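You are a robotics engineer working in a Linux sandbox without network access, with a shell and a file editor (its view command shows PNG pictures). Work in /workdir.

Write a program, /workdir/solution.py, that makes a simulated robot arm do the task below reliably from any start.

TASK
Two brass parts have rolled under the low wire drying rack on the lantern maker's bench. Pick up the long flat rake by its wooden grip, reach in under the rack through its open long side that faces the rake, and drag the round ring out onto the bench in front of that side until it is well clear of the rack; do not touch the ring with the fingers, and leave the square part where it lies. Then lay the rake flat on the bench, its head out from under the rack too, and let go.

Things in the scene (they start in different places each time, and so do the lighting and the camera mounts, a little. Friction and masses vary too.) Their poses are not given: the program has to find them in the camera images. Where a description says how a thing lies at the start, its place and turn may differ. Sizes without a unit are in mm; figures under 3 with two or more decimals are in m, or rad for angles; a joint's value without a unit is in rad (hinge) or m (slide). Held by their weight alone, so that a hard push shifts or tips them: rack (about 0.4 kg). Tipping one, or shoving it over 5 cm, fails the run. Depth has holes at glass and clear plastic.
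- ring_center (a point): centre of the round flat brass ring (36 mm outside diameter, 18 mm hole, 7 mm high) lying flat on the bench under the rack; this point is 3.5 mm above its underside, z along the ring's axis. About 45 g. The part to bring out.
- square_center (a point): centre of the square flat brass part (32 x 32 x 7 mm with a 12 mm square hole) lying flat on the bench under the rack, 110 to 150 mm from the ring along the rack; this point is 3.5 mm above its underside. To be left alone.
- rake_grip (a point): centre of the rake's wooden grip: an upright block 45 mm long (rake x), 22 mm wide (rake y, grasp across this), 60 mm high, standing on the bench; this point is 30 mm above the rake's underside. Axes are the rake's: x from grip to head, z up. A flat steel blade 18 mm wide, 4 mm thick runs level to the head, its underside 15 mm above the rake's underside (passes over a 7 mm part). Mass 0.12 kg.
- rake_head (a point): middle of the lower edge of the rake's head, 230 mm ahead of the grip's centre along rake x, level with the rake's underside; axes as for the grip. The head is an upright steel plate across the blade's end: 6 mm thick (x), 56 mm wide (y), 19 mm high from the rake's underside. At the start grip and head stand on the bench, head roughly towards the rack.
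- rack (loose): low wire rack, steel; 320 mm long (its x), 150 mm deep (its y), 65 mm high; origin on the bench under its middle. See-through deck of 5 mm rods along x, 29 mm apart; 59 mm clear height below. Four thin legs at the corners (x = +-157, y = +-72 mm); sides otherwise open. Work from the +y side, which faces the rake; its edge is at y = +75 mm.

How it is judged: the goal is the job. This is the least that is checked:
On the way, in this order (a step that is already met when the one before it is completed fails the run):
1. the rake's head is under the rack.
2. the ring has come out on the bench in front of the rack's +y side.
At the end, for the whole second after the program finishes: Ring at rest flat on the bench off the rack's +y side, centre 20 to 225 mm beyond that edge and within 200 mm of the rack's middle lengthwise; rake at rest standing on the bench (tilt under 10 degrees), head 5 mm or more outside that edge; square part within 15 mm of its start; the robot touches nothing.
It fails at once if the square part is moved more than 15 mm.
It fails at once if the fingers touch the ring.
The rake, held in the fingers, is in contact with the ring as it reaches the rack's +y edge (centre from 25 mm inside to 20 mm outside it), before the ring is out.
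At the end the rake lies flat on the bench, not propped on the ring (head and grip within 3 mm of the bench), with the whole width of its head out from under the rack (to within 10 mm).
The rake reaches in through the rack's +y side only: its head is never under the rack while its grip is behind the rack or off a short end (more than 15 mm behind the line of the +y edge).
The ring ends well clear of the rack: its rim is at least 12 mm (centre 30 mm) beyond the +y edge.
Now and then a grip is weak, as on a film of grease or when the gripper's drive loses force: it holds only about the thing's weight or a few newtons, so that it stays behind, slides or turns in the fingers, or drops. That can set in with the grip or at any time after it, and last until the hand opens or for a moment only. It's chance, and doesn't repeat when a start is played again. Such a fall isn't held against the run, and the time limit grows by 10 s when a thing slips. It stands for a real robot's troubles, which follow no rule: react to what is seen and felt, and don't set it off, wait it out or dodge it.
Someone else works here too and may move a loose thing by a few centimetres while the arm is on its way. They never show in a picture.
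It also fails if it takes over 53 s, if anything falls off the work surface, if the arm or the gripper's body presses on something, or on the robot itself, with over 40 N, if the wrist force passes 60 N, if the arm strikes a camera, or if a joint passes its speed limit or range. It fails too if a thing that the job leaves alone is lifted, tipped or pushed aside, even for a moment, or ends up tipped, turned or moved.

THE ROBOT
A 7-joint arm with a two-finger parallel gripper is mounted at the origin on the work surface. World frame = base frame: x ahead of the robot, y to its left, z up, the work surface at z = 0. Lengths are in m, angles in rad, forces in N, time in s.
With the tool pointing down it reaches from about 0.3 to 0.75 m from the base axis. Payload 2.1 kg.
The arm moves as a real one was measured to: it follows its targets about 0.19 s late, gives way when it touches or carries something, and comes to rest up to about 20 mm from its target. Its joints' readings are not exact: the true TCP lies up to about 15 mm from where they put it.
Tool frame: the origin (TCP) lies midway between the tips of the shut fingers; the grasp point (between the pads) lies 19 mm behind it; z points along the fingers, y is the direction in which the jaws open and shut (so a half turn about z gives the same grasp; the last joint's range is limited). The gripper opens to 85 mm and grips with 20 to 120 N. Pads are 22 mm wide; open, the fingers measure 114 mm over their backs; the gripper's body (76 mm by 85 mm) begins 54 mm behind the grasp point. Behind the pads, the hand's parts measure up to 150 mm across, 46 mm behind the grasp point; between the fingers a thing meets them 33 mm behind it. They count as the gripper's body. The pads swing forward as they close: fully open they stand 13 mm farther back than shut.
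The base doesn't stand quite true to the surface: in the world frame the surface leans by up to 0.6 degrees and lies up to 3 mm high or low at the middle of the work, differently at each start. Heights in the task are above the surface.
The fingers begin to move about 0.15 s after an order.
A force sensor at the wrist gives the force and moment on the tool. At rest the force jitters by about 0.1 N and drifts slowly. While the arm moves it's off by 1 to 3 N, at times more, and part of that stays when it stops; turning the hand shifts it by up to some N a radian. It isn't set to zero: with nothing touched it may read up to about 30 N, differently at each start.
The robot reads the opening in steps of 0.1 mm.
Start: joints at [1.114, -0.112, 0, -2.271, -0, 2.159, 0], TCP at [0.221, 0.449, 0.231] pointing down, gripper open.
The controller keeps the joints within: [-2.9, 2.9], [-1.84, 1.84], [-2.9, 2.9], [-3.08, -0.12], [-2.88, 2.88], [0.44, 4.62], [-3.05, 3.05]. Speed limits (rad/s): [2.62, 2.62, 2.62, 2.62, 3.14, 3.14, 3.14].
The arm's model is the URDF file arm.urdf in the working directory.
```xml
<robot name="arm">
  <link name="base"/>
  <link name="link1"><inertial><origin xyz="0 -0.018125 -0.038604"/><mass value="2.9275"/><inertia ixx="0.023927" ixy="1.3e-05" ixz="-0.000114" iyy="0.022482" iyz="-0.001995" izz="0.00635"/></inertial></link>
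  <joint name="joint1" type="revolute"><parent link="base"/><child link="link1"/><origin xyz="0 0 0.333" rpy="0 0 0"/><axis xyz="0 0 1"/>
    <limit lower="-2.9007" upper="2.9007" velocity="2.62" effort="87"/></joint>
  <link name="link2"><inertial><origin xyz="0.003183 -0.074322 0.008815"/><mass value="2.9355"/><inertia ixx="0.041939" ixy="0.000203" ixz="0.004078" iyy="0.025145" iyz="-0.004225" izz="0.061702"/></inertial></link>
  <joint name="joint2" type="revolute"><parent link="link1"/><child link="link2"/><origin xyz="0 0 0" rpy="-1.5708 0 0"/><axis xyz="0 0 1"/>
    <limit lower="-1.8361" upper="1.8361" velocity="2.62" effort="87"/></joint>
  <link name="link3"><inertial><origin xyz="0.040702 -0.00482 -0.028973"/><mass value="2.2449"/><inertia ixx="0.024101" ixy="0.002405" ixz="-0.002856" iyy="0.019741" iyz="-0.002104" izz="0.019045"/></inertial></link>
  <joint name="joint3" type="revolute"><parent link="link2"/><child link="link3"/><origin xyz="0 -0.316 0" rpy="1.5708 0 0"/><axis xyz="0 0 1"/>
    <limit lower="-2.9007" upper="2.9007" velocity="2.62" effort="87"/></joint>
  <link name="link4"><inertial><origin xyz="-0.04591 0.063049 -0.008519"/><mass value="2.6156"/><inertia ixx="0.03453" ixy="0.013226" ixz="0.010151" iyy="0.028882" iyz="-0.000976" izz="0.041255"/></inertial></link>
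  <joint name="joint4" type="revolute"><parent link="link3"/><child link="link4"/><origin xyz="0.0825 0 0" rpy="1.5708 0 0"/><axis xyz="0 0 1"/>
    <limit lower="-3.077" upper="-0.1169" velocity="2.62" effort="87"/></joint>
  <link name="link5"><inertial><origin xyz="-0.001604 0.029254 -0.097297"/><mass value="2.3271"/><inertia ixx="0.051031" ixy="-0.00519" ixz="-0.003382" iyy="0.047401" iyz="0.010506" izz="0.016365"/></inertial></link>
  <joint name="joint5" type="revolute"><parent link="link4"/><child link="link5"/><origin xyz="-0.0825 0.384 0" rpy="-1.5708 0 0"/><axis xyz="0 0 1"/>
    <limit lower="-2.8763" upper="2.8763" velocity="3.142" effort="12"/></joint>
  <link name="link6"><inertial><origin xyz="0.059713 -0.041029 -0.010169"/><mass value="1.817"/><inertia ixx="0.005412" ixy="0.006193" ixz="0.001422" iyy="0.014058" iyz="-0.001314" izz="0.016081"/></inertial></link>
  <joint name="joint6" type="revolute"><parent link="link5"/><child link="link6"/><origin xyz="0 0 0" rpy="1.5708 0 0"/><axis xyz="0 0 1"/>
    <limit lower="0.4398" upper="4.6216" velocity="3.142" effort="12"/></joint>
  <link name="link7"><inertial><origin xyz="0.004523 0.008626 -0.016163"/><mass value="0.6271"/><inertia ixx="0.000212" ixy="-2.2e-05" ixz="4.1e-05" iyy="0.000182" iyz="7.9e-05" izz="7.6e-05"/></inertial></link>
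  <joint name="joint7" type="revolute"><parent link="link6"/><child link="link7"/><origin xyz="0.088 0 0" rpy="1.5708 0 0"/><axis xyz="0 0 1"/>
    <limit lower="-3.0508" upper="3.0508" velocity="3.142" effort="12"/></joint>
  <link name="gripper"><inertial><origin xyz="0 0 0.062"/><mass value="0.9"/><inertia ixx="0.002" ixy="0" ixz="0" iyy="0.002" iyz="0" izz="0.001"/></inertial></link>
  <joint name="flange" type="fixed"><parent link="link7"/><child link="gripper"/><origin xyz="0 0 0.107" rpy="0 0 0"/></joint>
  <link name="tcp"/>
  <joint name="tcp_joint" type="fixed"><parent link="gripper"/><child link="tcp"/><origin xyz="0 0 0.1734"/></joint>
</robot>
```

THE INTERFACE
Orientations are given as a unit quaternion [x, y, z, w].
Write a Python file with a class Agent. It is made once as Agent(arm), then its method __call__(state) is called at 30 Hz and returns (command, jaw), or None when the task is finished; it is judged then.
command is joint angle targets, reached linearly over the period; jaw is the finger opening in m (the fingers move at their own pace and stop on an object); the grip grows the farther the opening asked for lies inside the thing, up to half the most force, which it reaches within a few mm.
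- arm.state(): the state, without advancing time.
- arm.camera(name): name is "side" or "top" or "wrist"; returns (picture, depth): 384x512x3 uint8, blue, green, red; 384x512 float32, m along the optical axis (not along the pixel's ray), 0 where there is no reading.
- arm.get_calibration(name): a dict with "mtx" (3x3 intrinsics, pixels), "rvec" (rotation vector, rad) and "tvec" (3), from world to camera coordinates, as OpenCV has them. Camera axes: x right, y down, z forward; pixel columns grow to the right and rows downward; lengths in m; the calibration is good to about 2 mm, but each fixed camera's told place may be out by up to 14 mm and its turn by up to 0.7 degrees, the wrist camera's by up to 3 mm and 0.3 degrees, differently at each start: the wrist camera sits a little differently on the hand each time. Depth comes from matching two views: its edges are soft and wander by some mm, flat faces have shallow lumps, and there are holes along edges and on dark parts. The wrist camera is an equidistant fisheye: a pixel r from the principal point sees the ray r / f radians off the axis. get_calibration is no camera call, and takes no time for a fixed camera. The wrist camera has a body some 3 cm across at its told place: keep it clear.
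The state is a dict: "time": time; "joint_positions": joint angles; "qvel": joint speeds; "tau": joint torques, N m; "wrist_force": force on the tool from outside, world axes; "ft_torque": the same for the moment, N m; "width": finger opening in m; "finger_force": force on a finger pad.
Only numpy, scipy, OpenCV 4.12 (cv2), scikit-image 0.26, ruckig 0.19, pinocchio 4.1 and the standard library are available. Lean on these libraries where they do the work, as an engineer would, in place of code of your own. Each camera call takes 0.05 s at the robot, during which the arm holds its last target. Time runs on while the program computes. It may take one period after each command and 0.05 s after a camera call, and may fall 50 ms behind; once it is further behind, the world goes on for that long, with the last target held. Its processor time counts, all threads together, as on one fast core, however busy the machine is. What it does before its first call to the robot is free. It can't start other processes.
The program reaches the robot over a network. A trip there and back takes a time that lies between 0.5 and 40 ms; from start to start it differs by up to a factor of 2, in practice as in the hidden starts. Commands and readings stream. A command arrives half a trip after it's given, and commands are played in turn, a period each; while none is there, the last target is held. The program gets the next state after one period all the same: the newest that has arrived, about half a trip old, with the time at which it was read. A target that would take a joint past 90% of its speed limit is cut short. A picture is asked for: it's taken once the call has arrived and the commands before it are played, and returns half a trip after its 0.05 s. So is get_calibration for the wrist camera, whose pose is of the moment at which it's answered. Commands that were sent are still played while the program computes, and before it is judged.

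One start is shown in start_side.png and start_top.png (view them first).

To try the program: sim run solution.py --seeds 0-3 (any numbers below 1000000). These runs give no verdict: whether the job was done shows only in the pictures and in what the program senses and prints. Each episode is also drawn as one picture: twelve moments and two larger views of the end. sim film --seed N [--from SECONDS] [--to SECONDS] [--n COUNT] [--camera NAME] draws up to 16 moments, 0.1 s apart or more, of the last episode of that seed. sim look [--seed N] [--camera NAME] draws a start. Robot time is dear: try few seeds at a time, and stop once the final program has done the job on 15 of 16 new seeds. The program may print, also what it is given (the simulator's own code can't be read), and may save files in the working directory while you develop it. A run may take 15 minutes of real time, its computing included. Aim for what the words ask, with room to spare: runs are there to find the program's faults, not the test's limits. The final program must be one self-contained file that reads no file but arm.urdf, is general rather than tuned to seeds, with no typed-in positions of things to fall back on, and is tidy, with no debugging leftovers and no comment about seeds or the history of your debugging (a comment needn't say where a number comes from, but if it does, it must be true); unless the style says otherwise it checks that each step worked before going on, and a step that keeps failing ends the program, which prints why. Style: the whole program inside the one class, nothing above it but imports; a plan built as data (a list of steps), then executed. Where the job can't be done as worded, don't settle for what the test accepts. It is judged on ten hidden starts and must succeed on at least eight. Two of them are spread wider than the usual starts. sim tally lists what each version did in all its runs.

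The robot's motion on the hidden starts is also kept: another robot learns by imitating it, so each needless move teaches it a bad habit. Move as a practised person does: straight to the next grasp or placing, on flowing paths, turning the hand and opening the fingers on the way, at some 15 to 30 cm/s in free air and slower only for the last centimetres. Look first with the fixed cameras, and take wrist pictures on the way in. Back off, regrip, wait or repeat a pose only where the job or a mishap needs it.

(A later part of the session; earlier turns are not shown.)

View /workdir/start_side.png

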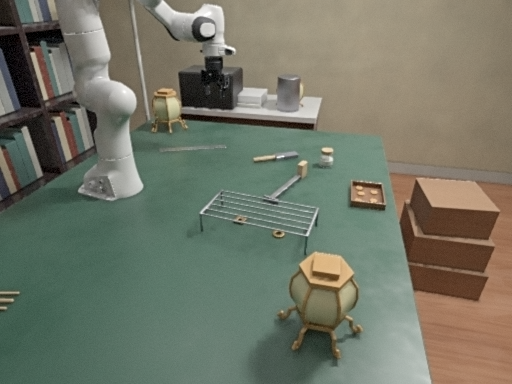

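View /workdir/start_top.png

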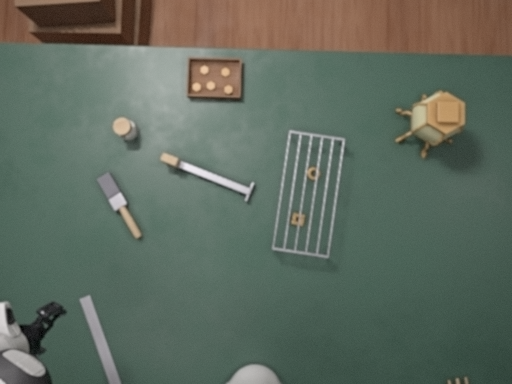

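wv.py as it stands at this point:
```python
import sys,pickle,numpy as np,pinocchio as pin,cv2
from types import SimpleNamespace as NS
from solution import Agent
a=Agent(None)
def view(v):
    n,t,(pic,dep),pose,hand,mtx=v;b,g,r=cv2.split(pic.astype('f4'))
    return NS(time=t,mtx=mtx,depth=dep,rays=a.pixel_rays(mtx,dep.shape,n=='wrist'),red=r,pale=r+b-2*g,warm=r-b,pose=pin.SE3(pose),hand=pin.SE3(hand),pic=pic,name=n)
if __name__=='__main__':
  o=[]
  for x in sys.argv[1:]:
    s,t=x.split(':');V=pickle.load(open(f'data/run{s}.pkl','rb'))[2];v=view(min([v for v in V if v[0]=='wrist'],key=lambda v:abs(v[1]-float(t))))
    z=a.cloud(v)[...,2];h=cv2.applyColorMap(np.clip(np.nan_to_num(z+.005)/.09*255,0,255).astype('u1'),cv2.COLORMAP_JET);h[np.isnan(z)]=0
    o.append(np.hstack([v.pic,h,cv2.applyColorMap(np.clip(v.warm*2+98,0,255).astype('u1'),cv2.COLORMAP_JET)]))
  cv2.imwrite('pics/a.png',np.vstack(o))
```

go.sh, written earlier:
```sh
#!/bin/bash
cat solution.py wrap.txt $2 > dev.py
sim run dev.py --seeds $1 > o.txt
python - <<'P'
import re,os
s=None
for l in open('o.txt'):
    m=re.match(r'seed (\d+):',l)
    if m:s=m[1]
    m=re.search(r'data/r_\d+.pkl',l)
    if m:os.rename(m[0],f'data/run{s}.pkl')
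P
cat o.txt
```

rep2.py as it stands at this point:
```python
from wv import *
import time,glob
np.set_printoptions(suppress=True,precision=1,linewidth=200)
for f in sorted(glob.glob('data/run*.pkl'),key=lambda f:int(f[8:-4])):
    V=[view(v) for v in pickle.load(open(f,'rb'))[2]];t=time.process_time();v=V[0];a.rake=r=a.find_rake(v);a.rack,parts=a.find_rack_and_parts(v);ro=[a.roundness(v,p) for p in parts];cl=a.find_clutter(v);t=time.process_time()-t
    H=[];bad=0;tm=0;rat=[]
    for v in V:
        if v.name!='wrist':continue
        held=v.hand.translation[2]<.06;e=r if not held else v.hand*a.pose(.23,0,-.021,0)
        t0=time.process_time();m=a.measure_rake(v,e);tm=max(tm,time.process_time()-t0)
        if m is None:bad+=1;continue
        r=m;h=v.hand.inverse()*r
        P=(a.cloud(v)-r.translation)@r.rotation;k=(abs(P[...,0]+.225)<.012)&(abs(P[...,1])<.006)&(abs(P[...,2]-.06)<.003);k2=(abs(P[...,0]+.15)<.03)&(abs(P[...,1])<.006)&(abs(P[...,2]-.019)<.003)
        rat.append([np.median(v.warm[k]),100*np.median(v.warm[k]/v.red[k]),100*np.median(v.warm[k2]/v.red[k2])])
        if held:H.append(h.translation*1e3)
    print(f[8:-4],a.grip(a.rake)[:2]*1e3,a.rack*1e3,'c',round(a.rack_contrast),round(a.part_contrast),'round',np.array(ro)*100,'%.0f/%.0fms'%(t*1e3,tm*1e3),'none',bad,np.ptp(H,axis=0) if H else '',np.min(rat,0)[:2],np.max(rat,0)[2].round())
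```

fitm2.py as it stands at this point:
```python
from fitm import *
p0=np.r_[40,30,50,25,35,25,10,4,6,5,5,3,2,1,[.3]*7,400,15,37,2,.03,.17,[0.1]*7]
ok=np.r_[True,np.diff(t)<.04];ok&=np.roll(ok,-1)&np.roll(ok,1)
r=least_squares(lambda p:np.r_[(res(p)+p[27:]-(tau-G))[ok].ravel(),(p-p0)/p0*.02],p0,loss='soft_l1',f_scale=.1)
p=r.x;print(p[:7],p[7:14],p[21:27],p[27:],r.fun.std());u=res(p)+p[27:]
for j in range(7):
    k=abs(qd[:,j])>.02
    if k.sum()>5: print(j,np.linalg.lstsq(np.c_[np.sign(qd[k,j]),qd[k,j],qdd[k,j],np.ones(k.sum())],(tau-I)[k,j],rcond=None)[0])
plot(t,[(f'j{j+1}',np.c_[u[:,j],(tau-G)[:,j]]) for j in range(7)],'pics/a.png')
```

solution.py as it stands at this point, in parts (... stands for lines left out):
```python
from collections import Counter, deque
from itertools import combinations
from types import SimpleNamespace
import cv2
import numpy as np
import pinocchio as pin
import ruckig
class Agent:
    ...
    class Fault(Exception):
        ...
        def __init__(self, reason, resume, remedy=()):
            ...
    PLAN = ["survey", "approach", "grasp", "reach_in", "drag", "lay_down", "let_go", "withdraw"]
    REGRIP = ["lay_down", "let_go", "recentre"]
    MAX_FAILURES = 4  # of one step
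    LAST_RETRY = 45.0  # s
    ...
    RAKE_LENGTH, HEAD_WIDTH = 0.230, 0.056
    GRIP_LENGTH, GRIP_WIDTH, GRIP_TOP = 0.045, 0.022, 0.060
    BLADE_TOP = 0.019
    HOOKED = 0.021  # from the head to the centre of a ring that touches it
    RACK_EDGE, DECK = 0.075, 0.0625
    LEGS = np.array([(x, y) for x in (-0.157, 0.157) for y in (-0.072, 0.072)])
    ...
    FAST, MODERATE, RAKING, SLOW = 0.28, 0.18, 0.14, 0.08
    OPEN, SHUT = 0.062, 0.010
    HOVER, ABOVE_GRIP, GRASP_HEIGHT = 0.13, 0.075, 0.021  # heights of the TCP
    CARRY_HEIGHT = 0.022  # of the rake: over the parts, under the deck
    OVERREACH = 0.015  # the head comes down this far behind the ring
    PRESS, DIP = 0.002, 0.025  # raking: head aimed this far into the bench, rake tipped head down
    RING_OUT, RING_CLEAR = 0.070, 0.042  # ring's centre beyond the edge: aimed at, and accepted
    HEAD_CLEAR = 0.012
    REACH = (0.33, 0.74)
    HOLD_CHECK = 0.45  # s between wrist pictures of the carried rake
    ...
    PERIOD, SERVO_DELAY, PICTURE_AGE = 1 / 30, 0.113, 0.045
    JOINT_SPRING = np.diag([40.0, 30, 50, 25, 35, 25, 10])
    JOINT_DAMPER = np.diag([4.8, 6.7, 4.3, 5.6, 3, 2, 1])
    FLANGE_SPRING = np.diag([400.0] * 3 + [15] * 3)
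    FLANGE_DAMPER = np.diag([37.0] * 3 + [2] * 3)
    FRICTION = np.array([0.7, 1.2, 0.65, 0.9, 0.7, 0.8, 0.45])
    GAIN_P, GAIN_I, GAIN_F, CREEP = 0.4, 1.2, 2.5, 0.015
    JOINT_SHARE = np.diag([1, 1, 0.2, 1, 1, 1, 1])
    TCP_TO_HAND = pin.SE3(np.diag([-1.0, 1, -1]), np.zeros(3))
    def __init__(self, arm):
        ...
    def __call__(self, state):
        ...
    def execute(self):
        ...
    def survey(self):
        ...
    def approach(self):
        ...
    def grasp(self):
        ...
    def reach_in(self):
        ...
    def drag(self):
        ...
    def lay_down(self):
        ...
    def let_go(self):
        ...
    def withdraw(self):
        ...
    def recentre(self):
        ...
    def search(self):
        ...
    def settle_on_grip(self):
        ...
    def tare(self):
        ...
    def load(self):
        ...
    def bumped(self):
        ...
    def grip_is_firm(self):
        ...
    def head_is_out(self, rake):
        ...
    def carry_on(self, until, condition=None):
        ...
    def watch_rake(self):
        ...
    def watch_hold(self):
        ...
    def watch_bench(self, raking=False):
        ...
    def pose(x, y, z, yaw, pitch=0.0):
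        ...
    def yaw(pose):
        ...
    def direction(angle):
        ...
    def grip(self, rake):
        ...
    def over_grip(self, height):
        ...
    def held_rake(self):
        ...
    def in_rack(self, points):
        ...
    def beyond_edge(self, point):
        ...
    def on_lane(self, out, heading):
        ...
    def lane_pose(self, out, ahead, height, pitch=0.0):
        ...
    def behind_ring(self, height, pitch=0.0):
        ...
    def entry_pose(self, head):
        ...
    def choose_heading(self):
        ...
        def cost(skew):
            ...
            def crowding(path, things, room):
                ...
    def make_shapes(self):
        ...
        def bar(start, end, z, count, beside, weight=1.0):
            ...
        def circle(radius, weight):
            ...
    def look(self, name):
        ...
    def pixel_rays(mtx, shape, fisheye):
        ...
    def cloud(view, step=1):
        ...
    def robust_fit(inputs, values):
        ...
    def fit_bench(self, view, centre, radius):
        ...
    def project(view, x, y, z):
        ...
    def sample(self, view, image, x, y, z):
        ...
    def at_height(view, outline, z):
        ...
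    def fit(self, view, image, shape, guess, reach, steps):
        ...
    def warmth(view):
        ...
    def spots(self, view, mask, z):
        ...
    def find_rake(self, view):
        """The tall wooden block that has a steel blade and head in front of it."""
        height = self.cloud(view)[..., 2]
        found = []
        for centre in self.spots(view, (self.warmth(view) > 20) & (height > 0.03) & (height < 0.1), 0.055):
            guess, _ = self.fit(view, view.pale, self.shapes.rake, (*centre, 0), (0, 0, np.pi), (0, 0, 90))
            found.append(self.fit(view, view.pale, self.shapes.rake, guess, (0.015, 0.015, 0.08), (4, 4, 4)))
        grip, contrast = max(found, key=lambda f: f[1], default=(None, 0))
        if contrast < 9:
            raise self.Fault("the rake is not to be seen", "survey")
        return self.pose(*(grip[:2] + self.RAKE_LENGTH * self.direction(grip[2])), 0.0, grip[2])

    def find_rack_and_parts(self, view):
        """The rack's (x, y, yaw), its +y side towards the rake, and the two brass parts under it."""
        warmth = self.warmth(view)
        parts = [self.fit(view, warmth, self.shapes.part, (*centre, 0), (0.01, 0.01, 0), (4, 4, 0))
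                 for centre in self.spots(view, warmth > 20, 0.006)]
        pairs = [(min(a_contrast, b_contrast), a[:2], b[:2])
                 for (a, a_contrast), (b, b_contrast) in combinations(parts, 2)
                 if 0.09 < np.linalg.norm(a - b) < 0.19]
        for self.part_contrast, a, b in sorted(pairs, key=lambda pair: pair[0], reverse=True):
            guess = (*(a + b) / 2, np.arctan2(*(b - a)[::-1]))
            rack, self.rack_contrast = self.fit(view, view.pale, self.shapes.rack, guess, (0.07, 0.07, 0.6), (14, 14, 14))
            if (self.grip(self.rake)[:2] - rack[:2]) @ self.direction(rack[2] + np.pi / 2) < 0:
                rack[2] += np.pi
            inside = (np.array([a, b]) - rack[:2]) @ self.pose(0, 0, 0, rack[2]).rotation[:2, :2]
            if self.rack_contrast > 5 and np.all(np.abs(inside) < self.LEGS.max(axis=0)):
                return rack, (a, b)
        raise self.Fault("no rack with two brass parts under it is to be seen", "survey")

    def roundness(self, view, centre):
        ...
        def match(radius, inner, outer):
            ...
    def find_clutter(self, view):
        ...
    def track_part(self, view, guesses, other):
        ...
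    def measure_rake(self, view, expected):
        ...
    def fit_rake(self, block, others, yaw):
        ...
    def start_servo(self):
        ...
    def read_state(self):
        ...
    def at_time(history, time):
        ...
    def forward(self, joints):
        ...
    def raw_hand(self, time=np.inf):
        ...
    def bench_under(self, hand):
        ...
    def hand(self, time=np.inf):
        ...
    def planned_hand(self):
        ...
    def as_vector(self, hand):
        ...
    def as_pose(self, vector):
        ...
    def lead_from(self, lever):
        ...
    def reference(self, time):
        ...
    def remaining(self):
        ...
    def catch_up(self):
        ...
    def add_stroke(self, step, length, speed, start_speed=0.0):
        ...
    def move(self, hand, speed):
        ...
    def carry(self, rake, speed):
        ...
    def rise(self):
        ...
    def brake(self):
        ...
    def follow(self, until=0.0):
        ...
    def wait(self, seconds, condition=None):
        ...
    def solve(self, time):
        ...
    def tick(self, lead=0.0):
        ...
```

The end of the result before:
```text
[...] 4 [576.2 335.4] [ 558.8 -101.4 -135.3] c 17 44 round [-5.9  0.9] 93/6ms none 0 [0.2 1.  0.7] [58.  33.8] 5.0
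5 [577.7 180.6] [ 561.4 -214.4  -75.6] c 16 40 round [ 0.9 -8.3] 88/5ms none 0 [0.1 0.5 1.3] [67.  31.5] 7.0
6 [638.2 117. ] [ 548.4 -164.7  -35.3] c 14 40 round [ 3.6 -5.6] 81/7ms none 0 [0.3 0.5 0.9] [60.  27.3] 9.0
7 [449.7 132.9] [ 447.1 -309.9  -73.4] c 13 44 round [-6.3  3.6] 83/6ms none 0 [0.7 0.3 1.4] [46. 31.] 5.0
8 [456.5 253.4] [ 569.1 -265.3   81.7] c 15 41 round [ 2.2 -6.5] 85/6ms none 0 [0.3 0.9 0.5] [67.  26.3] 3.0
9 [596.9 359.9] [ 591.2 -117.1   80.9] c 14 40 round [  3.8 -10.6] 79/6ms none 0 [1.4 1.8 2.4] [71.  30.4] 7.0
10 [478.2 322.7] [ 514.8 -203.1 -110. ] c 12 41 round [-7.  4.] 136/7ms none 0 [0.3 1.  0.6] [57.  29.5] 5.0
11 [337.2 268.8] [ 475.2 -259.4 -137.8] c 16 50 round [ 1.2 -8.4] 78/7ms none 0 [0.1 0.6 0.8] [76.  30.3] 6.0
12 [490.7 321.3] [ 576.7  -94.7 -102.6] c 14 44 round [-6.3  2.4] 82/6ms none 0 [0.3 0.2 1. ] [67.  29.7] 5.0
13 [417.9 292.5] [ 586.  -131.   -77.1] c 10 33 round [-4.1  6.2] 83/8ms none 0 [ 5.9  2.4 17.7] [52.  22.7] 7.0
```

```bash
cd /workdir; python - <<'E'
s=open('solution.py').read()
s=s.replace('''        found = []
        for centre in self.spots(view, (self.warmth''','''        steel = view.pale + 1000 * np.clip(np.nan_to_num(height), 0, self.BLADE_TOP)  # height counts too, in mm
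        found = []
        for centre in self.spots(view, (self.warmth''').replace("view, view.pale, self.shapes.rake,","view, steel, self.shapes.rake,").replace("if contrast < 9:","if contrast < 12:").replace("self.rack_contrast > 5","self.rack_contrast > 3")
open('solution.py','w').write(s)
E
cat > t.py <<'E'
from wv import *
import glob
f0=a.fit
for f in sorted(glob.glob('data/run*.pkl')):
    v=view(pickle.load(open(f,'rb'))[2][0]);C=[]
    def fit(*x):r=f0(*x);C.append(round(float(r[1])));return r
    a.fit=fit;r=a.find_rake(v);print(f,a.grip(r).round(3),C[1::2])
E
python t.py; mkdir -p looks; for s in $(seq 100 159); do p=$(sim look --seed $s --camera top | awk '{print $2}'); mv $p looks/$s.png; done; ls looks | wc -l
cat > t2.py <<'E'
from wv import *
v0=list(pickle.load(open('data/run4.pkl','rb'))[2][0]);o=[];a.rake=a.pose(.5,.1,0,-1.57)
for s in range(100,160):
    im=cv2.imread(f'looks/{s}.png');v0[2]=(im,v0[2][1]);v=view(v0)
    try:a.rack,parts=a.find_rack_and_parts(v)
    except a.Fault as e:print(s,e);o.append(cv2.resize(im,(200,300)));continue
    ro=[a.roundness(v,p) for p in parts];print(s,round(a.rack_contrast),round(a.part_contrast),np.round(ro,3),round(abs(ro[0]-ro[1]),3),end=' | ')
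    big=cv2.resize(im,None,fx=2,fy=2,interpolation=cv2.INTER_CUBIC);P=lambda p,z:tuple(int(round(2*float(c)+.5)) for c in a.project(v,*p,z))
    cv2.circle(big,P(parts[np.argmax(ro)],.006),24,(0,0,255))
    for l in a.LEGS:cv2.circle(big,P(a.rack[:2]+a.pose(0,0,0,a.rack[2]).rotation[:2,:2]@l,.0625),4,(0,255,255))
    u,w=P(a.rack[:2],.06);o.append(big[w-150:w+150,u-100:u+100])
cv2.imwrite('pics/a.png',np.vstack([np.hstack(o[i:i+10]) for i in range(0,60,10)]))
E
python t2.py
```

View /workdir/pics/a.png

```text
data/run0.pkl [0.514 0.257 0.   ] [35, 10, 8]
data/run1.pkl [0.576 0.151 0.   ] [30, 4, 7]
data/run10.pkl [0.475 0.321 0.   ] [27, 10]
data/run11.pkl [0.338 0.27  0.   ] [35, 7, 4]
data/run12.pkl [0.492 0.323 0.   ] [28, 8]
data/run13.pkl [0.417 0.294 0.   ] [23, 4]
data/run2.pkl [0.49  0.202 0.   ] [33, 13, 8]
data/run3.pkl [0.459 0.311 0.   ] [35, 6]
data/run4.pkl [0.576 0.334 0.   ] [35, 5, 6]
data/run5.pkl [0.58  0.181 0.   ] [39, 7]
data/run6.pkl [0.637 0.117 0.   ] [32, 6]
data/run7.pkl [0.45  0.132 0.   ] [31, 7]
data/run8.pkl [0.456 0.253 0.   ] [38, 6]
data/run9.pkl [0.597 0.361 0.   ] [33, 5, 7]
60
100 12 44 [ 0.072 -0.077] 0.149 | 101 11 44 [-0.081  0.068] 0.149 | 102 12 47 [-0.09   0.042] 0.133 | 103 12 41 [ 0.031 -0.06 ] 0.091 | 104 12 53 [ 0.041 -0.071] 0.112 | 105 10 39 [-0.069  0.041] 0.11 | 106 13 33 [ 0.073 -0.03 ] 0.103 | 107 13 42 [-0.057  0.063] 0.121 | 108 11 47 [-0.085  0.038] 0.123 | 109 12 46 [ 0.039 -0.061] 0.1 | 110 9 46 [ 0.059 -0.095] 0.154 | 111 14 47 [ 0.027 -0.085] 0.112 | 112 13 37 [ 0.053 -0.067] 0.12 | 113 14 50 [-0.047  0.046] 0.093 | 114 11 33 [ 0.074 -0.039] 0.113 | 115 12 47 [-0.061  0.044] 0.105 | 116 11 37 [-0.052  0.061] 0.113 | 117 14 49 [-0.097  0.05 ] 0.147 | 118 12 37 [-0.082  0.038] 0.12 | 119 11 42 [ 0.056 -0.071] 0.128 | 120 13 51 [ 0.041 -0.099] 0.14 | 121 12 35 [-0.086  0.063] 0.149 | 122 10 34 [ 0.021 -0.078] 0.099 | 123 12 49 [-0.084  0.044] 0.128 | 124 12 43 [ 0.081 -0.082] 0.163 | 125 13 29 [-0.067  0.027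] 0.094 | 126 14 38 [ 0.057 -0.059] 0.117 | 127 12 37 [ 0.042 -0.08 ] 0.121 | 128 13 52 [ 0.029 -0.092] 0.121 | 129 15 44 [-0.051  0.037] 0.088 | 130 12 34 [ 0.007 -0.039] 0.046 | 131 13 48 [ 0.04  -0.088] 0.128 | 132 14 38 [ 0.042 -0.116] 0.158 | 133 17 37 [-0.023  0.025] 0.049 | 134 12 41 [ 0.058 -0.101] 0.159 | 135 14 38 [ 0.012 -0.049] 0.062 | 136 9 46 [-0.063  0.056] 0.119 | 137 16 43 [ 0.05 -0.07] 0.121 | 138 13 28 [-0.049  0.039] 0.088 | 139 14 46 [-0.115  0.026] 0.14 | 140 16 39 [ 0.065 -0.085] 0.15 | 141 15 37 [-0.051  0.033] 0.085 | 142 11 36 [ 0.044 -0.114] 0.158 | 143 11 40 [-0.054  0.074] 0.128 | 144 10 42 [-0.073  0.027] 0.1 | 145 11 42 [-0.065  0.047] 0.112 | 146 12 40 [-0.055  0.048] 0.103 | 147 13 53 [ 0.011 -0.08 ] 0.09 | 148 10 51 [-0.075  0.043] 0.118 | 149 14 50 [-0.11   0.047] 0.157 | 150 14 51 [ 0.051 -0.076] 0.127 | 151 13 33 [ 0.023 -0.017] 0.041 | 152 16 46 [ 0.055 -0.09 ] 0.145 | 153 12 48 [-0.08   0.035] 0.115 | 154 16 45 [-0.008  0.053] 0.061 | 155 12 47 [-0.076  0.061] 0.137 | 156 16 38 [-0.094  0.048] 0.142 | 157 11 45 [-0.057  0.032] 0.089 | 158 12 37 [-0.055  0.064] 0.119 | 159 12 43 [-0.089  0.036] 0.124 |
```

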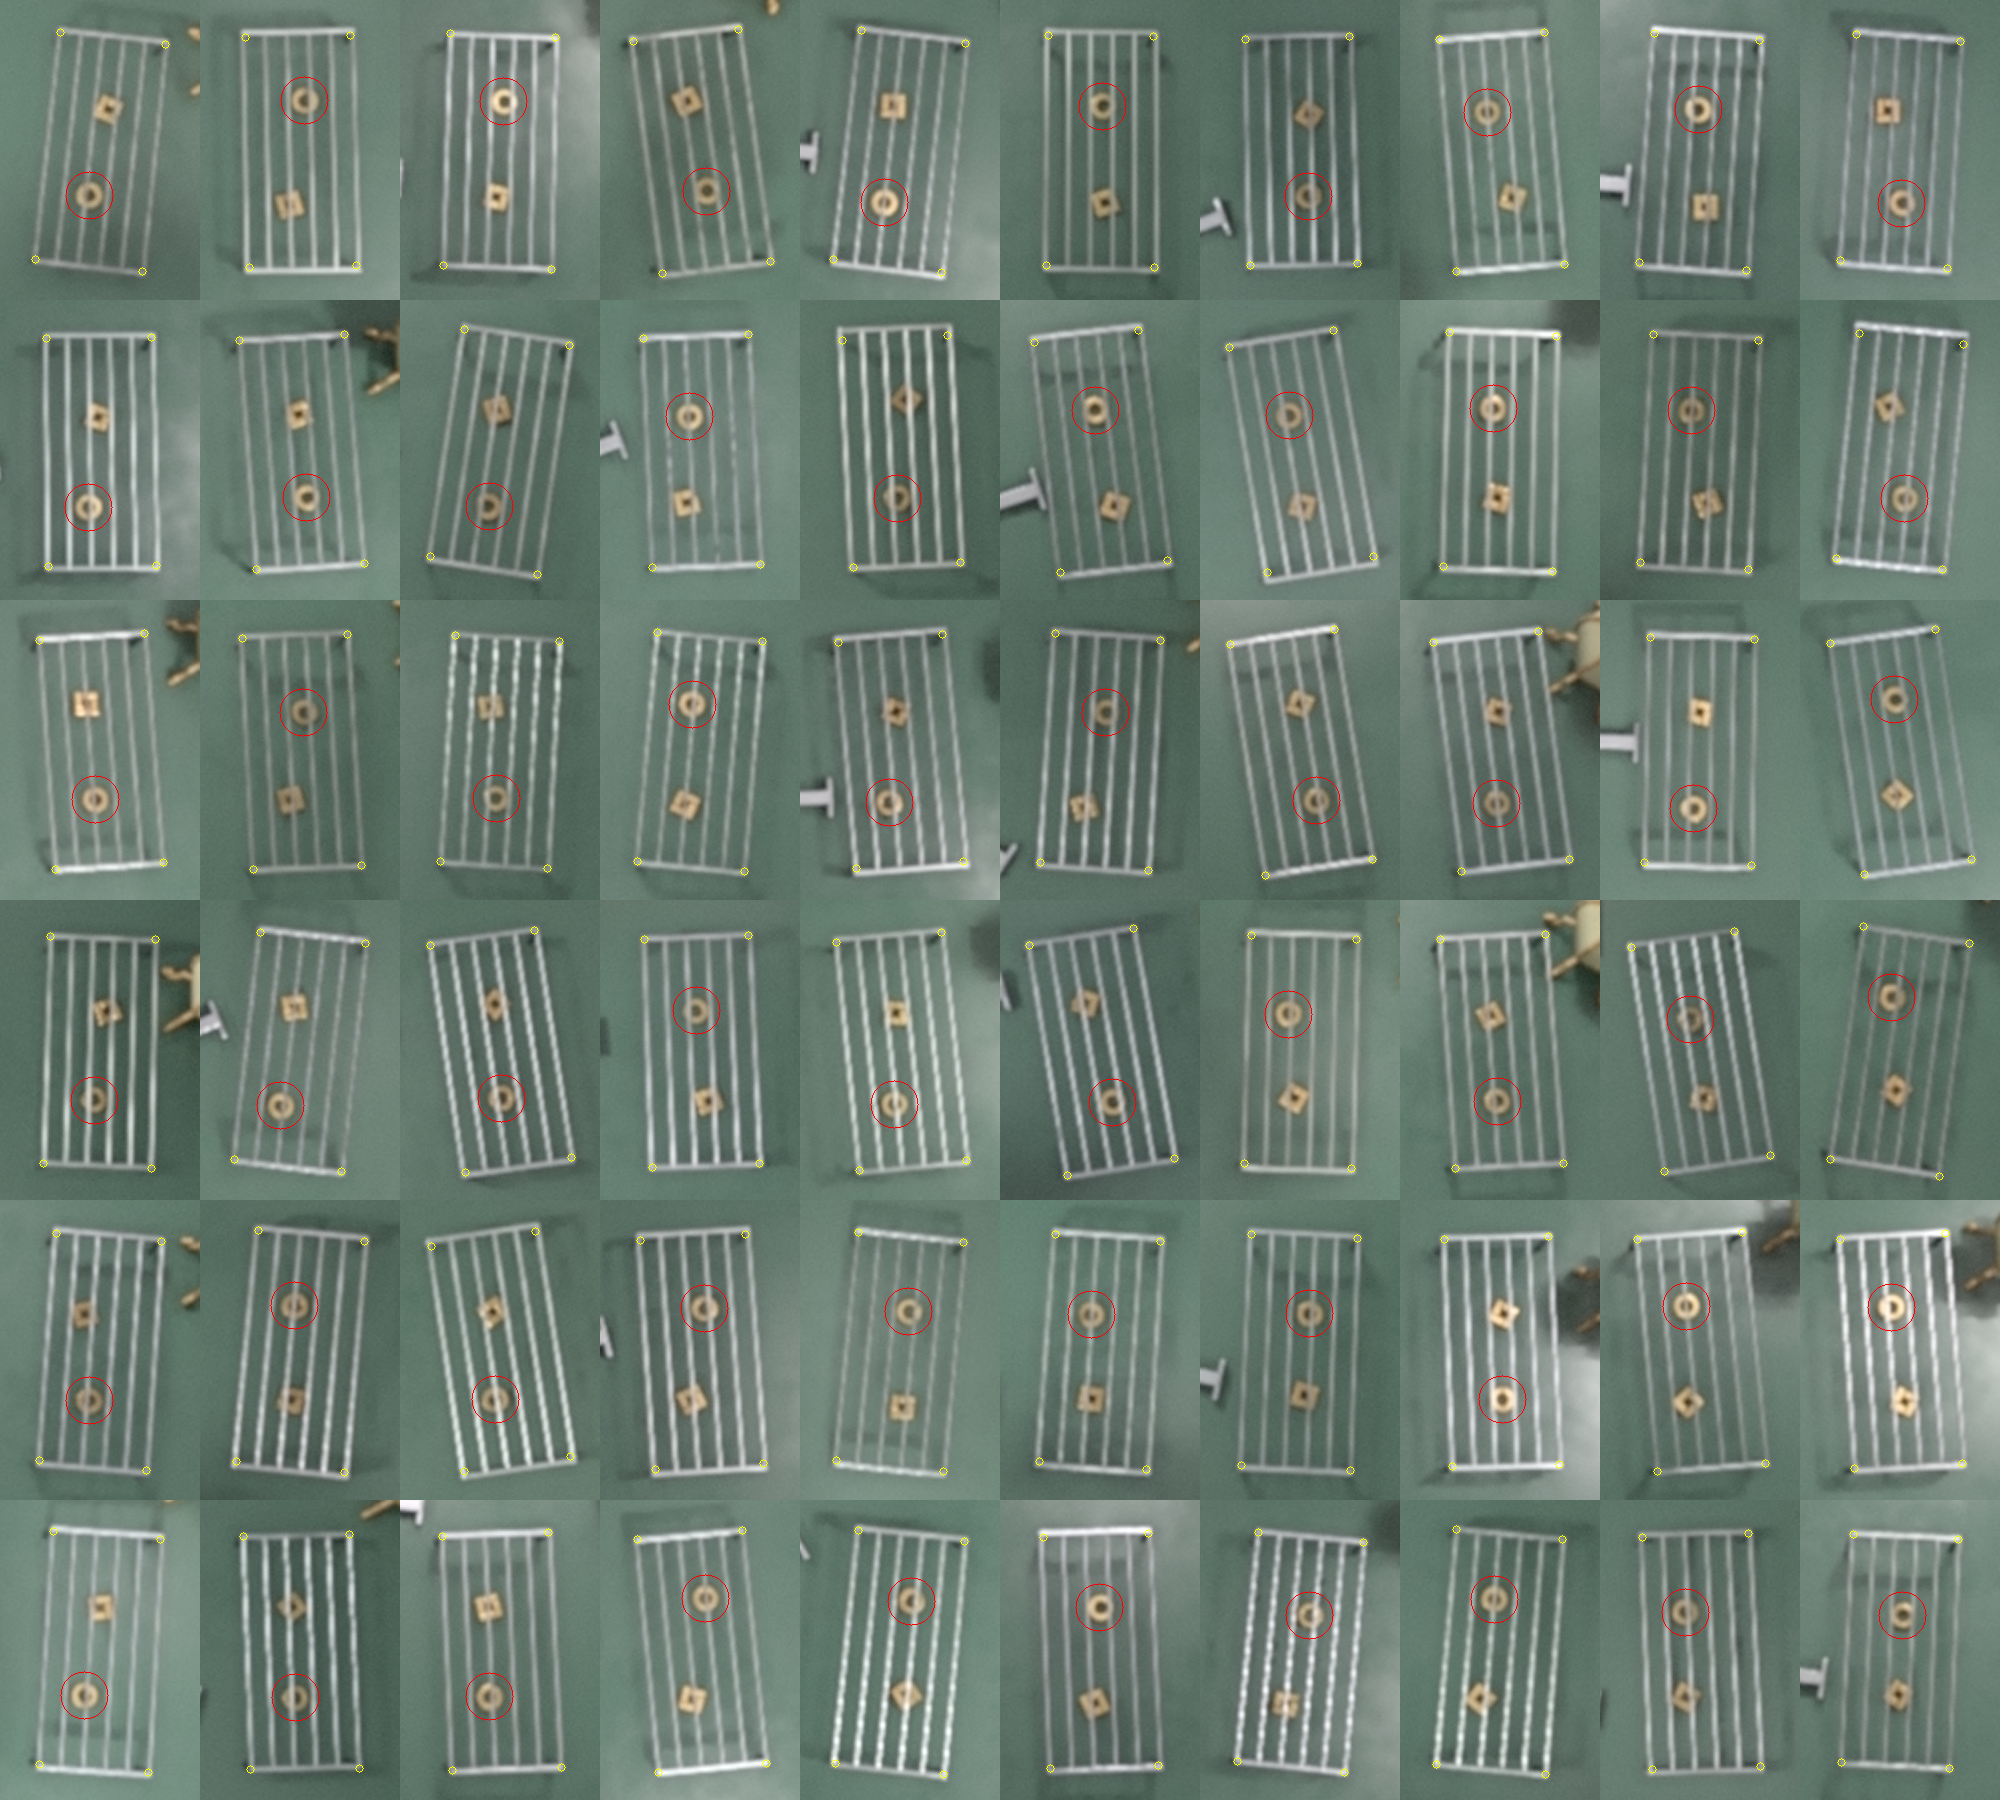

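```bash
cd /workdir; F='data/\|drawn\|printed\|^1 run'; ./go.sh 9 | grep -v "$F"
mk(){ cat > x.txt <<E

W=Agent
class Agent(W):
    t0=None;done=False
    def __call__(s,st):
        c=super().__call__(st)
        if c is None:return c
        step=[e for e in s.E if 'STEP' in e][-1].split()
        if s.t0 is None and step[2]=='$1' and st['time']-float(step[0])>=$2 and ($5):s.t0=st['time'];print('loosen',s.t0)
        if s.t0 is not None and not s.done:
            if st['time']>s.t0+$3 or c[1]>.05:s.done=True
            else:return c[0],$4
        return c
    def grip_is_firm(s): return True if $6 else super().grip_is_firm()
E
}
mk reach_in 0 9 0.0235 "s.hold is not None and (s.held_rake().actInv(np.r_[s.ring+s.offset,0])[0]<0.03)" 0; ./go.sh 14 x.txt | grep -v "$F"
mk drag 0.9 9 0.0235 1 1; ./go.sh 15 x.txt | grep -v "$F"
mk reach_in 0 9 0.0235 1 1; ./go.sh 16 x.txt | grep -v "$F"
mk reach_in 0.6 0.3 0.03 1 1; ./go.sh 17 x.txt | grep -v "$F"
for i in 14 15 16 17; do echo == $i; python show.py $i | cut -c1-170; done
```

```text
seed 9: ran (11.77 s, 0.19 s of it while the program computed)
  peaks (forces smoothed over 0.04 s; joint_speed as a share of its limit): {'wrist_N': 3.92, 'joint_speed': 0.34}; upsets: ['rake was moved 22 mm at 1.8 s']
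    Done: the ring is 67 mm clear of the rack's edge.
seed 14: ran (12.87 s, 0.25 s of it while the program computed)
  peaks (forces smoothed over 0.04 s; joint_speed as a share of its limit): {'wrist_N': 6.11, 'joint_speed': 0.33}
    loosen 5.175
    5.6 s, drag: the rake slipped in the fingers
    Done: the ring is 66 mm clear of the rack's edge.
seed 15: ran (19.77 s, 0.23 s of it while the program computed)
  peaks (forces smoothed over 0.04 s; joint_speed as a share of its limit): {'wrist_N': 5.58, 'joint_speed': 0.36}
    loosen 6.1917
    6.9 s, drag: the rake is out of sight
    8.1 s, recentre: the rake is out of sight
    9.0 s, approach: the wrist camera does not find the rake
    Done: the ring is 66 mm clear of the rack's edge.
seed 16: ran (13.96 s, 0.23 s of it while the program computed)
  peaks (forces smoothed over 0.04 s; joint_speed as a share of its limit): {'wrist_N': 4.17, 'joint_speed': 0.35}; upsets: ['rake was moved 20 mm at 1.5 s']
    loosen 3.3917
    3.9 s, reach_in: the rake slipped in the fingers
    Done: the ring is 67 mm clear of the rack's edge.
seed 17: ran (13.94 s, 0.24 s of it while the program computed)
  peaks (forces smoothed over 0.04 s; joint_speed as a share of its limit): {'wrist_N': 3.9, 'joint_speed': 0.37}
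    loosen 3.6917
    4.2 s, reach_in: the rake slipped in the fingers
    Done: the ring is 67 mm clear of the rack's edge.
== 14
0.02 STEP survey
0.12 STEP approach
1.46   rake head [535.1  80.   -0.2] grip [531.6 310.   -0.4] yaw -89.1 inhand head [ 263.8  206.  -161.9] grip [  38.5  159.7 -163.3] level 6.3 [-31.1   6.2]
2.04   rake head [536.5  73.8  -0.4] grip [528.6 303.7  -0. ] yaw -88.0 inhand head [ 242.3   16.9 -114.1] grip [  12.4    9.5 -115.5] level 4.9 [-31.9  13.4]
2.51 STEP grasp
2.88   top rack [ 543.3 -169.1  110.8] ring [-61.8  -2. ] sq [64.1 -0.3] off [ 17.1 -14.6] ring in head [264.8 -46.4   0.8] c [13.1 15.5 54.6 44.3] 46.8
3.09   rake head [533.3  75.1  -0.3] grip [525.8 305.   -0. ] yaw -88.1 inhand head [229.2  -2.1 -20.4] grip [ -0.8  -2.  -19.3] level 7.2 [-30.8  11.8]
3.09 STEP reach_in
3.09   skew 0.0
3.64   rake head [533.2  74.9  11.5] grip [525.3 304.7  11.6] yaw -88.0 inhand head [229.1  -1.8 -20.1] grip [ -0.9  -2.1 -19.3] level 8.1 [-31.4  12.2]
4.19   rake head [507.   -6.1  22.5] grip [489.7 223.2  21.7] yaw -85.7 inhand head [229.4  -2.  -19.9] grip [ -0.6  -2.1 -19.4] level 7.0 [-28.7  11.7]
4.30   top rack [ 543.3 -169.7  117.4] ring [-61.8  -1.4] sq [64.2 -0.1] off [ 11.7 -14.6] ring in head [161.  -18.8 -23.5] c [13.4 14.8 55.1 45. ] 46.8
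4.71   rake head [483.9 -73.1  24.3] grip [459.  155.6  24. ] yaw -83.8 inhand head [229.2  -2.3 -20. ] grip [ -0.8  -2.  -19.3] level 6.4 [-27.   11.4]
5.26   rake head [ 492.4 -164.9   22.1] grip [467.1  63.7  23. ] yaw -83.7 inhand head [228.8  -2.3 -20.3] grip [ -1.2  -2.2 -19.1] level 6.7 [-25.4  14.4]
5.37   top rack [ 543.3 -169.7  117.4] ring [-62.3  -5.1] sq [64.2 -0.1] off [ 11.7 -14.6] ring in head [ 12.   -1.3 -22. ] c [12.9 55.1 30.2] 46.8
5.47 STEP drag
5.64   rake head [ 498.1 -218.7   -0.6] grip [470.    9.6  -0. ] yaw -83.0 inhand head [226.5  -0.6 -42.1] grip [ -3.5  -3.1 -42.3] level 6.9 [-23.7  17.3]
5.88 STEP lay_down
6.47 STEP let_go
6.81 STEP recentre
6.92   rake head [ 498.2 -219.1   -0.4] grip [469.8   9.1  -0.1] yaw -82.9 inhand head [218.7  -0.7 -42.4] grip [-11.3  -3.8 -42.5] level 7.0 [-23.7  17.1]
7.42 STEP grasp
7.80   top rack [ 543.3 -169.7  117.4] ring [-63.5  -2.3] sq [64.2 -0.1] off [ 11.7 -14.6] ring in head [-25.7  -2.9   0.3] c [12.5 55.2 13.5] 46.8
8.01   rake head [ 497.4 -218.8    0.2] grip [468.8   9.4   0.1] yaw -82.9 inhand head [228.7  -2.2 -22.5] grip [ -1.3  -2.1 -22.1] level 6.6 [-23.5  16.2]
8.01 STEP reach_in
8.01   skew 0.0
8.01 STEP drag
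8.56   rake head [ 494.7 -195.1    0.1] grip [465.4  33.   -0.3] yaw -82.7 inhand head [228.9  -1.3 -21.9] grip [ -1.1  -2.4 -22.3] level 6.7 [-24.5  14.6]
8.93   top rack [ 543.9 -169.1  117.4] ring [-73.2  66.9] sq [63.5 -0.6] off [ 11.7 -14.6] ring in head [-19.2 -10.7   0.6] c [13.  55.1 18.5 10.1] 46.8
9.07   rake head [ 485.4 -122.9    0.2] grip [456.8 105.3   2.3] yaw -82.9 inhand head [228.8  -1.3 -22. ] grip [ -1.2  -2.5 -22.3] level 6.3 [-25.9  12.6]
9.49   top rack [ 543.9 -169.1  117.4] ring [-75.3 136.8] sq [64.  -0.7] off [ 11.7 -14.6] ring in head [-18.3 -12.4   0.1] c [13.5 55.2 23.8 14.2] 46.8
9.49 STEP lay_down
9.99 STEP let_go
10.32 STEP withdraw
11.30   rake head [478.9 -70.5  -0.7] grip [451.7 157.9   0.1] yaw -83.2 inhand head [ 231.2    0.1 -123.1] grip [   1.2   -0.1 -122.9] level 6.3 [-27.4  13. ]
11.51   top rack [ 543.9 -169.1  117.4] ring [-74.7 141.5] sq [63.5 -0.6] off [ 11.7 -14.6] ring in head [-20.1 -11.7   0.6] c [13.4 55.4 21.4 21.4] 46.8
== 15
0.02 STEP survey
0.13 STEP approach
1.52   rake head [554.5  61.9  -0.2] grip [530.9 290.7  -0.2] yaw -84.1 inhand head [ 274.6  197.2 -161.5] grip [  50.6  145.1 -159.4] level 8.1 [-28.5 -10.1]
2.08   rake head [550.9  57.2  -0. ] grip [528.2 286.1   0.1] yaw -84.3 inhand head [ 242.4   13.  -114.6] grip [  12.4   10.1 -115.4] level 7.2 [-27.2  -3.6]
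2.54 STEP grasp
2.92   top rack [ 526.5 -172.8 -141.8] ring [-63.9 -14.4] sq [62.5 15.4] off [ 15. -10.] ring in head [236.7 -98.5   0.1] c [11.1 12.4 51.2 48.2] 48.4
3.04   rake head [550.7  57.8  -0.3] grip [527.9 286.7  -0. ] yaw -84.3 inhand head [229.1   1.  -20. ] grip [ -0.9   0.2 -19. ] level 9.0 [-27.2  -5.1]
3.04 STEP reach_in
3.04   skew 0.0
3.59   rake head [551.   58.1  12.3] grip [528.5 287.1  12.6] yaw -84.4 inhand head [229.1   1.6 -20. ] grip [ -0.9   1.2 -19.1] level 8.9 [-27.1  -4.3]
4.01   top rack [ 525.9 -172.2 -135.1] ring [-63.3 -14.5] sq [63.3 14.5] off [ 12.1 -14.6] ring in head [205.9 -54.6 -21.7] c [11.3 12.1 51.3 48.4] 48.4
4.16   rake head [513.1 -17.7  22.4] grip [529.4 211.7  22. ] yaw -94.1 inhand head [229.3   1.1 -19.7] grip [ -0.7   1.2 -19.3] level 8.0 [-25.7  -2.9]
4.71   rake head [ 488.2 -100.8   23.4] grip [521.1 126.9  23.6] yaw -98.2 inhand head [229.1   1.3 -20. ] grip [ -0.9   1.3 -19.2] level 6.9 [-24.2  -1.2]
5.09   top rack [ 526.5 -172.2 -135.1] ring [-63.9 -15.1] sq [62.7 14.4] off [ 12.1 -14.6] ring in head [ 25.1  -0.3 -23.7] c [11.  52.1 46.7] 48.4
5.24   rake head [ 473.3 -194.9   24.1] grip [505.4  32.9  25.3] yaw -98.0 inhand head [229.1   1.8 -19.9] grip [ -0.8   1.  -19.2] level 5.9 [-21.7   1.3]
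5.28 STEP drag
5.79   rake head [ 466.9 -227.8   11. ] grip [500.5  -0.3  14.2] yaw -98.4 inhand head [229.3   1.  -19.5] grip [ -0.7   1.4 -19.5] level 5.1 [-20.6   1.5]
6.34   rake head [ 470.7 -218.8   -0.1] grip [503.1   8.8   5.7] yaw -98.1 inhand head [229.4   1.7 -19.4] grip [ -0.6   0.9 -19.2] level 5.4 [-20.4   1.9]
6.89   rake None
7.16 STEP lay_down
7.69 STEP let_go
8.03 STEP recentre
8.14   rake None
8.14 STEP approach
9.03   rake None
9.26 STEP search
11.64 STEP approach
13.49   rake head [ 481.  -201.2    1.6] grip [508.9  27.1  -0.9] yaw -97.0 inhand head [ 321.4  128.1 -157.7] grip [  92.8  102.8 -159.1] level 6.1 [-24.9  -3.4]
14.07   rake head [ 471.2 -203.7    0.3] grip [507.5  23.4  -0.3] yaw -99.1 inhand head [ 240.3   -2.5 -110.7] grip [  10.5    5.2 -112.7] level 4.5 [-21.6   2.5]
14.51 STEP grasp
14.89   top rack [ 526.5 -172.2 -135.1] ring [-67.3  -5.6] sq [62.8 13.4] off [ 12.1 -14.6] ring in head [-20.3  -3.2  -0.2] c [10.8 51.9 17.2] 48.4
15.01   rake head [ 473.1 -203.1   -0.1] grip [507.4  24.4  -0. ] yaw -98.6 inhand head [228.2   2.8 -20.1] grip [ -1.8   0.3 -19.3] level 6.0 [-22.    0.6]
15.01 STEP reach_in
15.01   skew 0.0
15.01 STEP drag
15.56   rake head [ 475.5 -179.3   -0.3] grip [510.   48.1   0.3] yaw -98.6 inhand head [228.5   2.3 -19.9] grip [ -1.5   1.2 -19.4] level 6.0 [-22.    0.3]
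15.94   top rack [ 525.9 -172.2 -135.1] ring [-69.8  67.5] sq [63.4 14. ] off [ 12.1 -14.6] ring in head [-15.9  -6.1   0.3] c [11.2 51.8 13.1  5.4] 48.4
16.09   rake head [ 483.5 -105.4   -0.3] grip [517.  122.2   2. ] yaw -98.4 inhand head [228.3   2.2 -19.6] grip [ -1.7   1.2 -19.4] level 6.7 [-23.6  -1.6]
16.48   top rack [ 525.9 -172.2 -135.1] ring [-72.8 133.7] sq [63.3 14.5] off [ 12.1 -14.6] ring in head [-15.3  -6.6  -0. ] c [11.7 51.9 19.8 14.2] 48.4
16.48 STEP lay_down
16.88 STEP let_go
17.21 STEP withdraw
18.19   rake head [488.2 -55.9   0. ] grip [524.2 171.3  -0. ] yaw -99.0 inhand head [ 229.5    4.2 -122.3] grip [  -0.5    6.8 -122.8] level 6.6 [-25.3  -0.4]
18.40   top rack [ 525.9 -172.2 -135.1] ring [-72.2 140.6] sq [63.3 14.5] off [ 12.1 -14.6] ring in head [-17.5  -5.6  -0. ] c [11.4 51.8 20.2 20.2] 48.4
== 16
0.01 STEP survey
0.11 STEP approach
1.76   rake head [693.5  82.8  -0.2] grip [646.2 307.9   0.1] yaw -78.1 inhand head [ 263.9  225.3 -146.5] grip [  40.2  172.  -149.1] level 8.6 [-23.3   8.8]
2.26   rake head [687.5  77.4   0.1] grip [643.  303.1  -0.1] yaw -78.8 inhand head [ 246.2   43.2 -119.8] grip [  16.3   37.2 -123.8] level 9.5 [-23.4  17.2]
2.89 STEP grasp
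3.26   top rack [ 576.7 -251.6  -46.3] ring [55.  8.] sq [-63.2 -19.2] off [23.8  3.8] ring in head [307.6 -93.1  -0.4] c [ 9.2 11.3 51.5 48. ] 51.1
3.36   rake head [685.6  78.6   0.5] grip [639.8 304.   -0.3] yaw -78.5 inhand head [228.7   0.4 -19.8] grip [ -1.3  -1.3 -20.3] level 10.9 [-23.4  17.5]
3.36 STEP reach_in
3.36   skew 0.0
3.89   rake head [685.6  78.2   0. ] grip [640.4 303.8  -0.1] yaw -78.7 inhand head [229.1  -0.3 -33.5] grip [ -0.9  -1.5 -33.8] level 10.9 [-23.5  17.8]
4.12 STEP lay_down
4.72 STEP let_go
5.06 STEP recentre
5.17   rake head [684.9  78.1  -0.1] grip [639.9 303.7  -0. ] yaw -78.7 inhand head [210.8   5.1 -32.9] grip [-19.1  -0.6 -33. ] level 10.8 [-23.2  18.2]
5.67 STEP grasp
6.03   top rack [ 576.7 -252.3  -46.3] ring [54.9  8.7] sq [-63.2 -19.1] off [21.3  4.6] ring in head [307.3 -93.7   0.3] c [ 9.2 11.4 51.4 47.9] 51.1
6.13   rake head [684.9  79.   -0. ] grip [640.1 304.6  -0.1] yaw -78.8 inhand head [228.3   0.3 -21.6] grip [ -1.7   0.9 -21.3] level 11.0 [-23.7  17.3]
6.13 STEP reach_in
6.13   skew 0.0
6.67   rake head [685.   79.   11.1] grip [638.8 304.3  11.3] yaw -78.4 inhand head [228.5   0.1 -21.7] grip [ -1.5  -0.9 -21.5] level 11.0 [-23.4  17.6]
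7.20   rake head [673.4  -4.   20.5] grip [650.8 224.9  20.9] yaw -84.4 inhand head [228.2  -0.4 -21.8] grip [ -1.8  -0.6 -21.5] level 10.9 [-21.4  19.4]
7.38   top rack [ 576.7 -252.3  -46.3] ring [55.5  8.7] sq [-63.2 -19.1] off [19.2  1.2] ring in head [191.3 -23.3 -19.7] c [ 9.2 10.4 51.7 47.6] 51.1
7.74   rake head [ 658.9 -123.3   19.9] grip [665.2 106.6  21. ] yaw -91.6 inhand head [228.3   0.7 -21.7] grip [ -1.6  -1.4 -21.5] level 11.2 [-18.   22.6]
8.28   rake head [ 653.3 -215.2   19.7] grip [662.8  14.6  21.1] yaw -92.4 inhand head [228.4  -0.  -21.7] grip [ -1.6  -1.  -21.5] level 11.5 [-15.   24.9]
8.38   top rack [ 576.7 -251.6  -46.3] ring [54.6  4.9] sq [-63.2 -19.7] off [19.2  1.2] ring in head [ 14.9  -1.1 -19.8] c [ 9.  52.3 28.3] 51.1
8.51 STEP drag
8.81   rake head [ 649.8 -279.6   18.6] grip [659.7 -49.8  20.5] yaw -92.5 inhand head [228.3  -0.1 -21.7] grip [ -1.7  -1.1 -21.5] level 11.2 [-13.1  25.8]
9.34   rake head [ 648.8 -283.7    0.2] grip [659.2 -54.    4.6] yaw -92.6 inhand head [228.8  -0.1 -20.5] grip [ -1.2  -1.3 -21.5] level 11.8 [-12.4  26.4]
9.88   rake head [ 651.3 -222.4    0.3] grip [662.8   7.3   5.2] yaw -92.9 inhand head [228.5  -0.6 -21. ] grip [ -1.5  -0.8 -21.5] level 11.5 [-14.7  24.7]
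10.02   top rack [ 576.1 -251.6  -46.3] ring [49.8 69. ] sq [-62.6 -19.6] off [19.2  1.2] ring in head [-19.2  -5.1  -0.7] c [ 9.2 52.2 17.5 13.1] 51.1
10.42   rake head [ 655.3 -149.    -0. ] grip [666.   80.7   5. ] yaw -92.7 inhand head [228.4   0.  -21.4] grip [ -1.6  -1.2 -21.3] level 11.3 [-16.9  23.1]
10.58   top rack [ 576.1 -251.6  -46.3] ring [ 49.5 138.5] sq [-62.6 -19.6] off [19.2  1.2] ring in head [-17.6  -5.6  -0.3] c [ 9.4 52.2 23.6 12.6] 51.1
10.58 STEP lay_down
11.08 STEP let_go
11.42 STEP withdraw
12.38   rake head [ 655.1 -131.6   -0.4] grip [667.   98.1   0. ] yaw -93.0 inhand head [ 232.2   -0.9 -124.2] grip [   2.2   -0.4 -124.7] level 10.6 [-17.9  23.9]
12.59   top rack [ 576.7 -251.6  -46.3] ring [ 50.7 141.7] sq [-63.2 -19.7] off [19.2  1.2] ring in head [-20.3  -3.1   0.3] c [ 9.3 51.6 21.4 21.3] 51.1
== 17
0.02 STEP survey
0.13 STEP approach
1.52   rake head [533.8  -7.4  -0.1] grip [504.  220.7   0.1] yaw -82.6 inhand head [ 308.   207.6 -157.8] grip [  86.   147.6 -156.3] level 11.7 [-23.1  -7. ]
2.04   rake head [531.  -14.3  -0.2] grip [505.7 214.3  -0.1] yaw -83.7 inhand head [ 257.    29.4 -121.1] grip [  27.    24.7 -122. ] level 9.6 [-22.9   0.2]
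2.58 STEP grasp
2.96   top rack [ 511.9 -191.5  -42.6] ring [-71.1  -8. ] sq [ 69.  -19.4] off [ 28.3 -20.4] ring in head [194.6 -84.    0.3] c [12.4 10.  45.3 32.1] 40.6
3.08   rake head [526.9 -12.3  -0.4] grip [502.7 216.4   0.1] yaw -84.0 inhand head [228.7  -2.1 -20. ] grip [ -1.3  -1.6 -19.1] level 11.5 [-21.7   0. ]
3.08 STEP reach_in
3.08   skew 0.0
3.62   rake head [527.1 -12.3  12.9] grip [503.3 216.4  13. ] yaw -84.1 inhand head [228.7  -1.3 -19.8] grip [ -1.3  -0.7 -19.1] level 12.1 [-21.6   0.5]
3.93   top rack [ 511.9 -191.5  -42.6] ring [-71.1  -8. ] sq [ 69.  -18.9] off [ 22.9 -20. ] ring in head [178.5 -57.3 -21. ] c [12.3 10.  44.8 33. ] 40.6
4.15   rake head [499.1 -45.5  -0.1] grip [493.8 184.4  -0.2] yaw -88.7 inhand head [207.9   8.9 -43.5] grip [-22.    2.4 -43.2] level 10.8 [-20.    0.7]
4.42 STEP lay_down
4.72 STEP let_go
5.15 STEP recentre
5.26   rake head [495.6 -46.4  -0.3] grip [490.7 183.5   0. ] yaw -88.8 inhand head [171.1  20.6 -44.1] grip [-58.4   5.7 -43.6] level 10.2 [-19.2   1. ]
5.99 STEP grasp
6.38   top rack [ 511.9 -191.5  -42.6] ring [-71.1  -7.5] sq [ 69.  -18.9] off [ 22.9 -19.2] ring in head [168.  -35.6   0.5] c [12.3 10.2 44.9 33.3] 40.6
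6.49   rake head [496.8 -45.1  -0.5] grip [491.2 184.8   0.1] yaw -88.6 inhand head [228.4   0.2 -21.1] grip [ -1.6  -0.1 -19.7] level 11.2 [-20.8  -0.6]
6.49 STEP reach_in
6.49   skew 0.0
7.04   rake head [495.7 -44.8  13. ] grip [490.2 185.2  13.1] yaw -88.6 inhand head [228.6  -0.3 -21. ] grip [ -1.4  -1.1 -20. ] level 11.6 [-20.5   0.4]
7.19   top rack [ 511.9 -191.5  -42.6] ring [-71.1  -8. ] sq [ 69.  -19.4] off [ 23.7 -19.6] ring in head [165.6 -29.  -19.2] c [12.4 10.3 44.5 32.9] 40.6
7.57   rake head [468.9 -85.5  22.1] grip [478.2 144.3  22.3] yaw -92.3 inhand head [228.7  -0.6 -21. ] grip [ -1.3  -0.9 -19.9] level 10.4 [-19.4   0.5]
8.12   rake head [ 465.2 -175.8   22.9] grip [474.7  54.   23.6] yaw -92.3 inhand head [228.3  -0.2 -21. ] grip [ -1.7  -1.2 -20. ] level 9.5 [-17.4   3.5]
8.26   top rack [ 511.9 -191.5  -42.6] ring [-70.5  -9. ] sq [ 69.  -19.4] off [ 23.7 -19.6] ring in head [ 15.3   1.3 -23.4] c [10.9 35.3 21.5] 40.6
8.39 STEP drag
8.64   rake head [ 462.4 -248.8   23.1] grip [472.6 -19.1  24.9] yaw -92.6 inhand head [228.2  -0.9 -21.2] grip [ -1.8  -0.8 -19.7] level 8.6 [-16.2   5.7]
9.19   rake head [ 461.7 -252.8   -0.1] grip [473.9 -23.2   4.8] yaw -93.0 inhand head [228.6  -2.1 -19.8] grip [ -1.4  -0.4 -20. ] level 8.6 [-14.8   6.1]
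9.74   rake head [ 465.9 -198.7   -0.3] grip [476.3  31.    5.2] yaw -92.6 inhand head [228.4  -0.9 -20.6] grip [ -1.6  -1.  -19.9] level 9.0 [-16.4   4.4]
10.06   top rack [ 512.5 -191.5  -42.6] ring [-74.4  71.2] sq [ 68.4 -19.4] off [ 23.7 -19.6] ring in head [-18.7  -4.6   0.2] c [11.2 35.5  9.   0.8] 40.6
10.27   rake head [ 469.6 -126.5    0. ] grip [480.5 103.3   3.4] yaw -92.7 inhand head [228.7  -1.2 -19.8] grip [ -1.3  -0.6 -20.1] level 9.9 [-18.4   1.7]
10.58   top rack [ 511.9 -191.5  -42.6] ring [-74.8 138.7] sq [ 69.  -18.9] off [ 23.7 -19.6] ring in head [-19.2  -5.1  -0.3] c [12.2 42.  13.6  9. ] 40.6
10.58 STEP lay_down
11.05 STEP let_go
11.38 STEP withdraw
12.36   rake head [472.2 -86.9  -0.1] grip [481.2 142.9  -0.3] yaw -92.3 inhand head [ 231.4    1.4 -122.1] grip [   1.4    0.7 -122.8] level 10.1 [-20.1   2.1]
12.57   top rack [ 511.9 -191.5  -42.6] ring [-74.5 142.1] sq [ 69.5 -19.4] off [ 23.7 -19.6] ring in head [-20.8  -5.7   0.1] c [11.1 36.  17.4 17.4] 40.6
```

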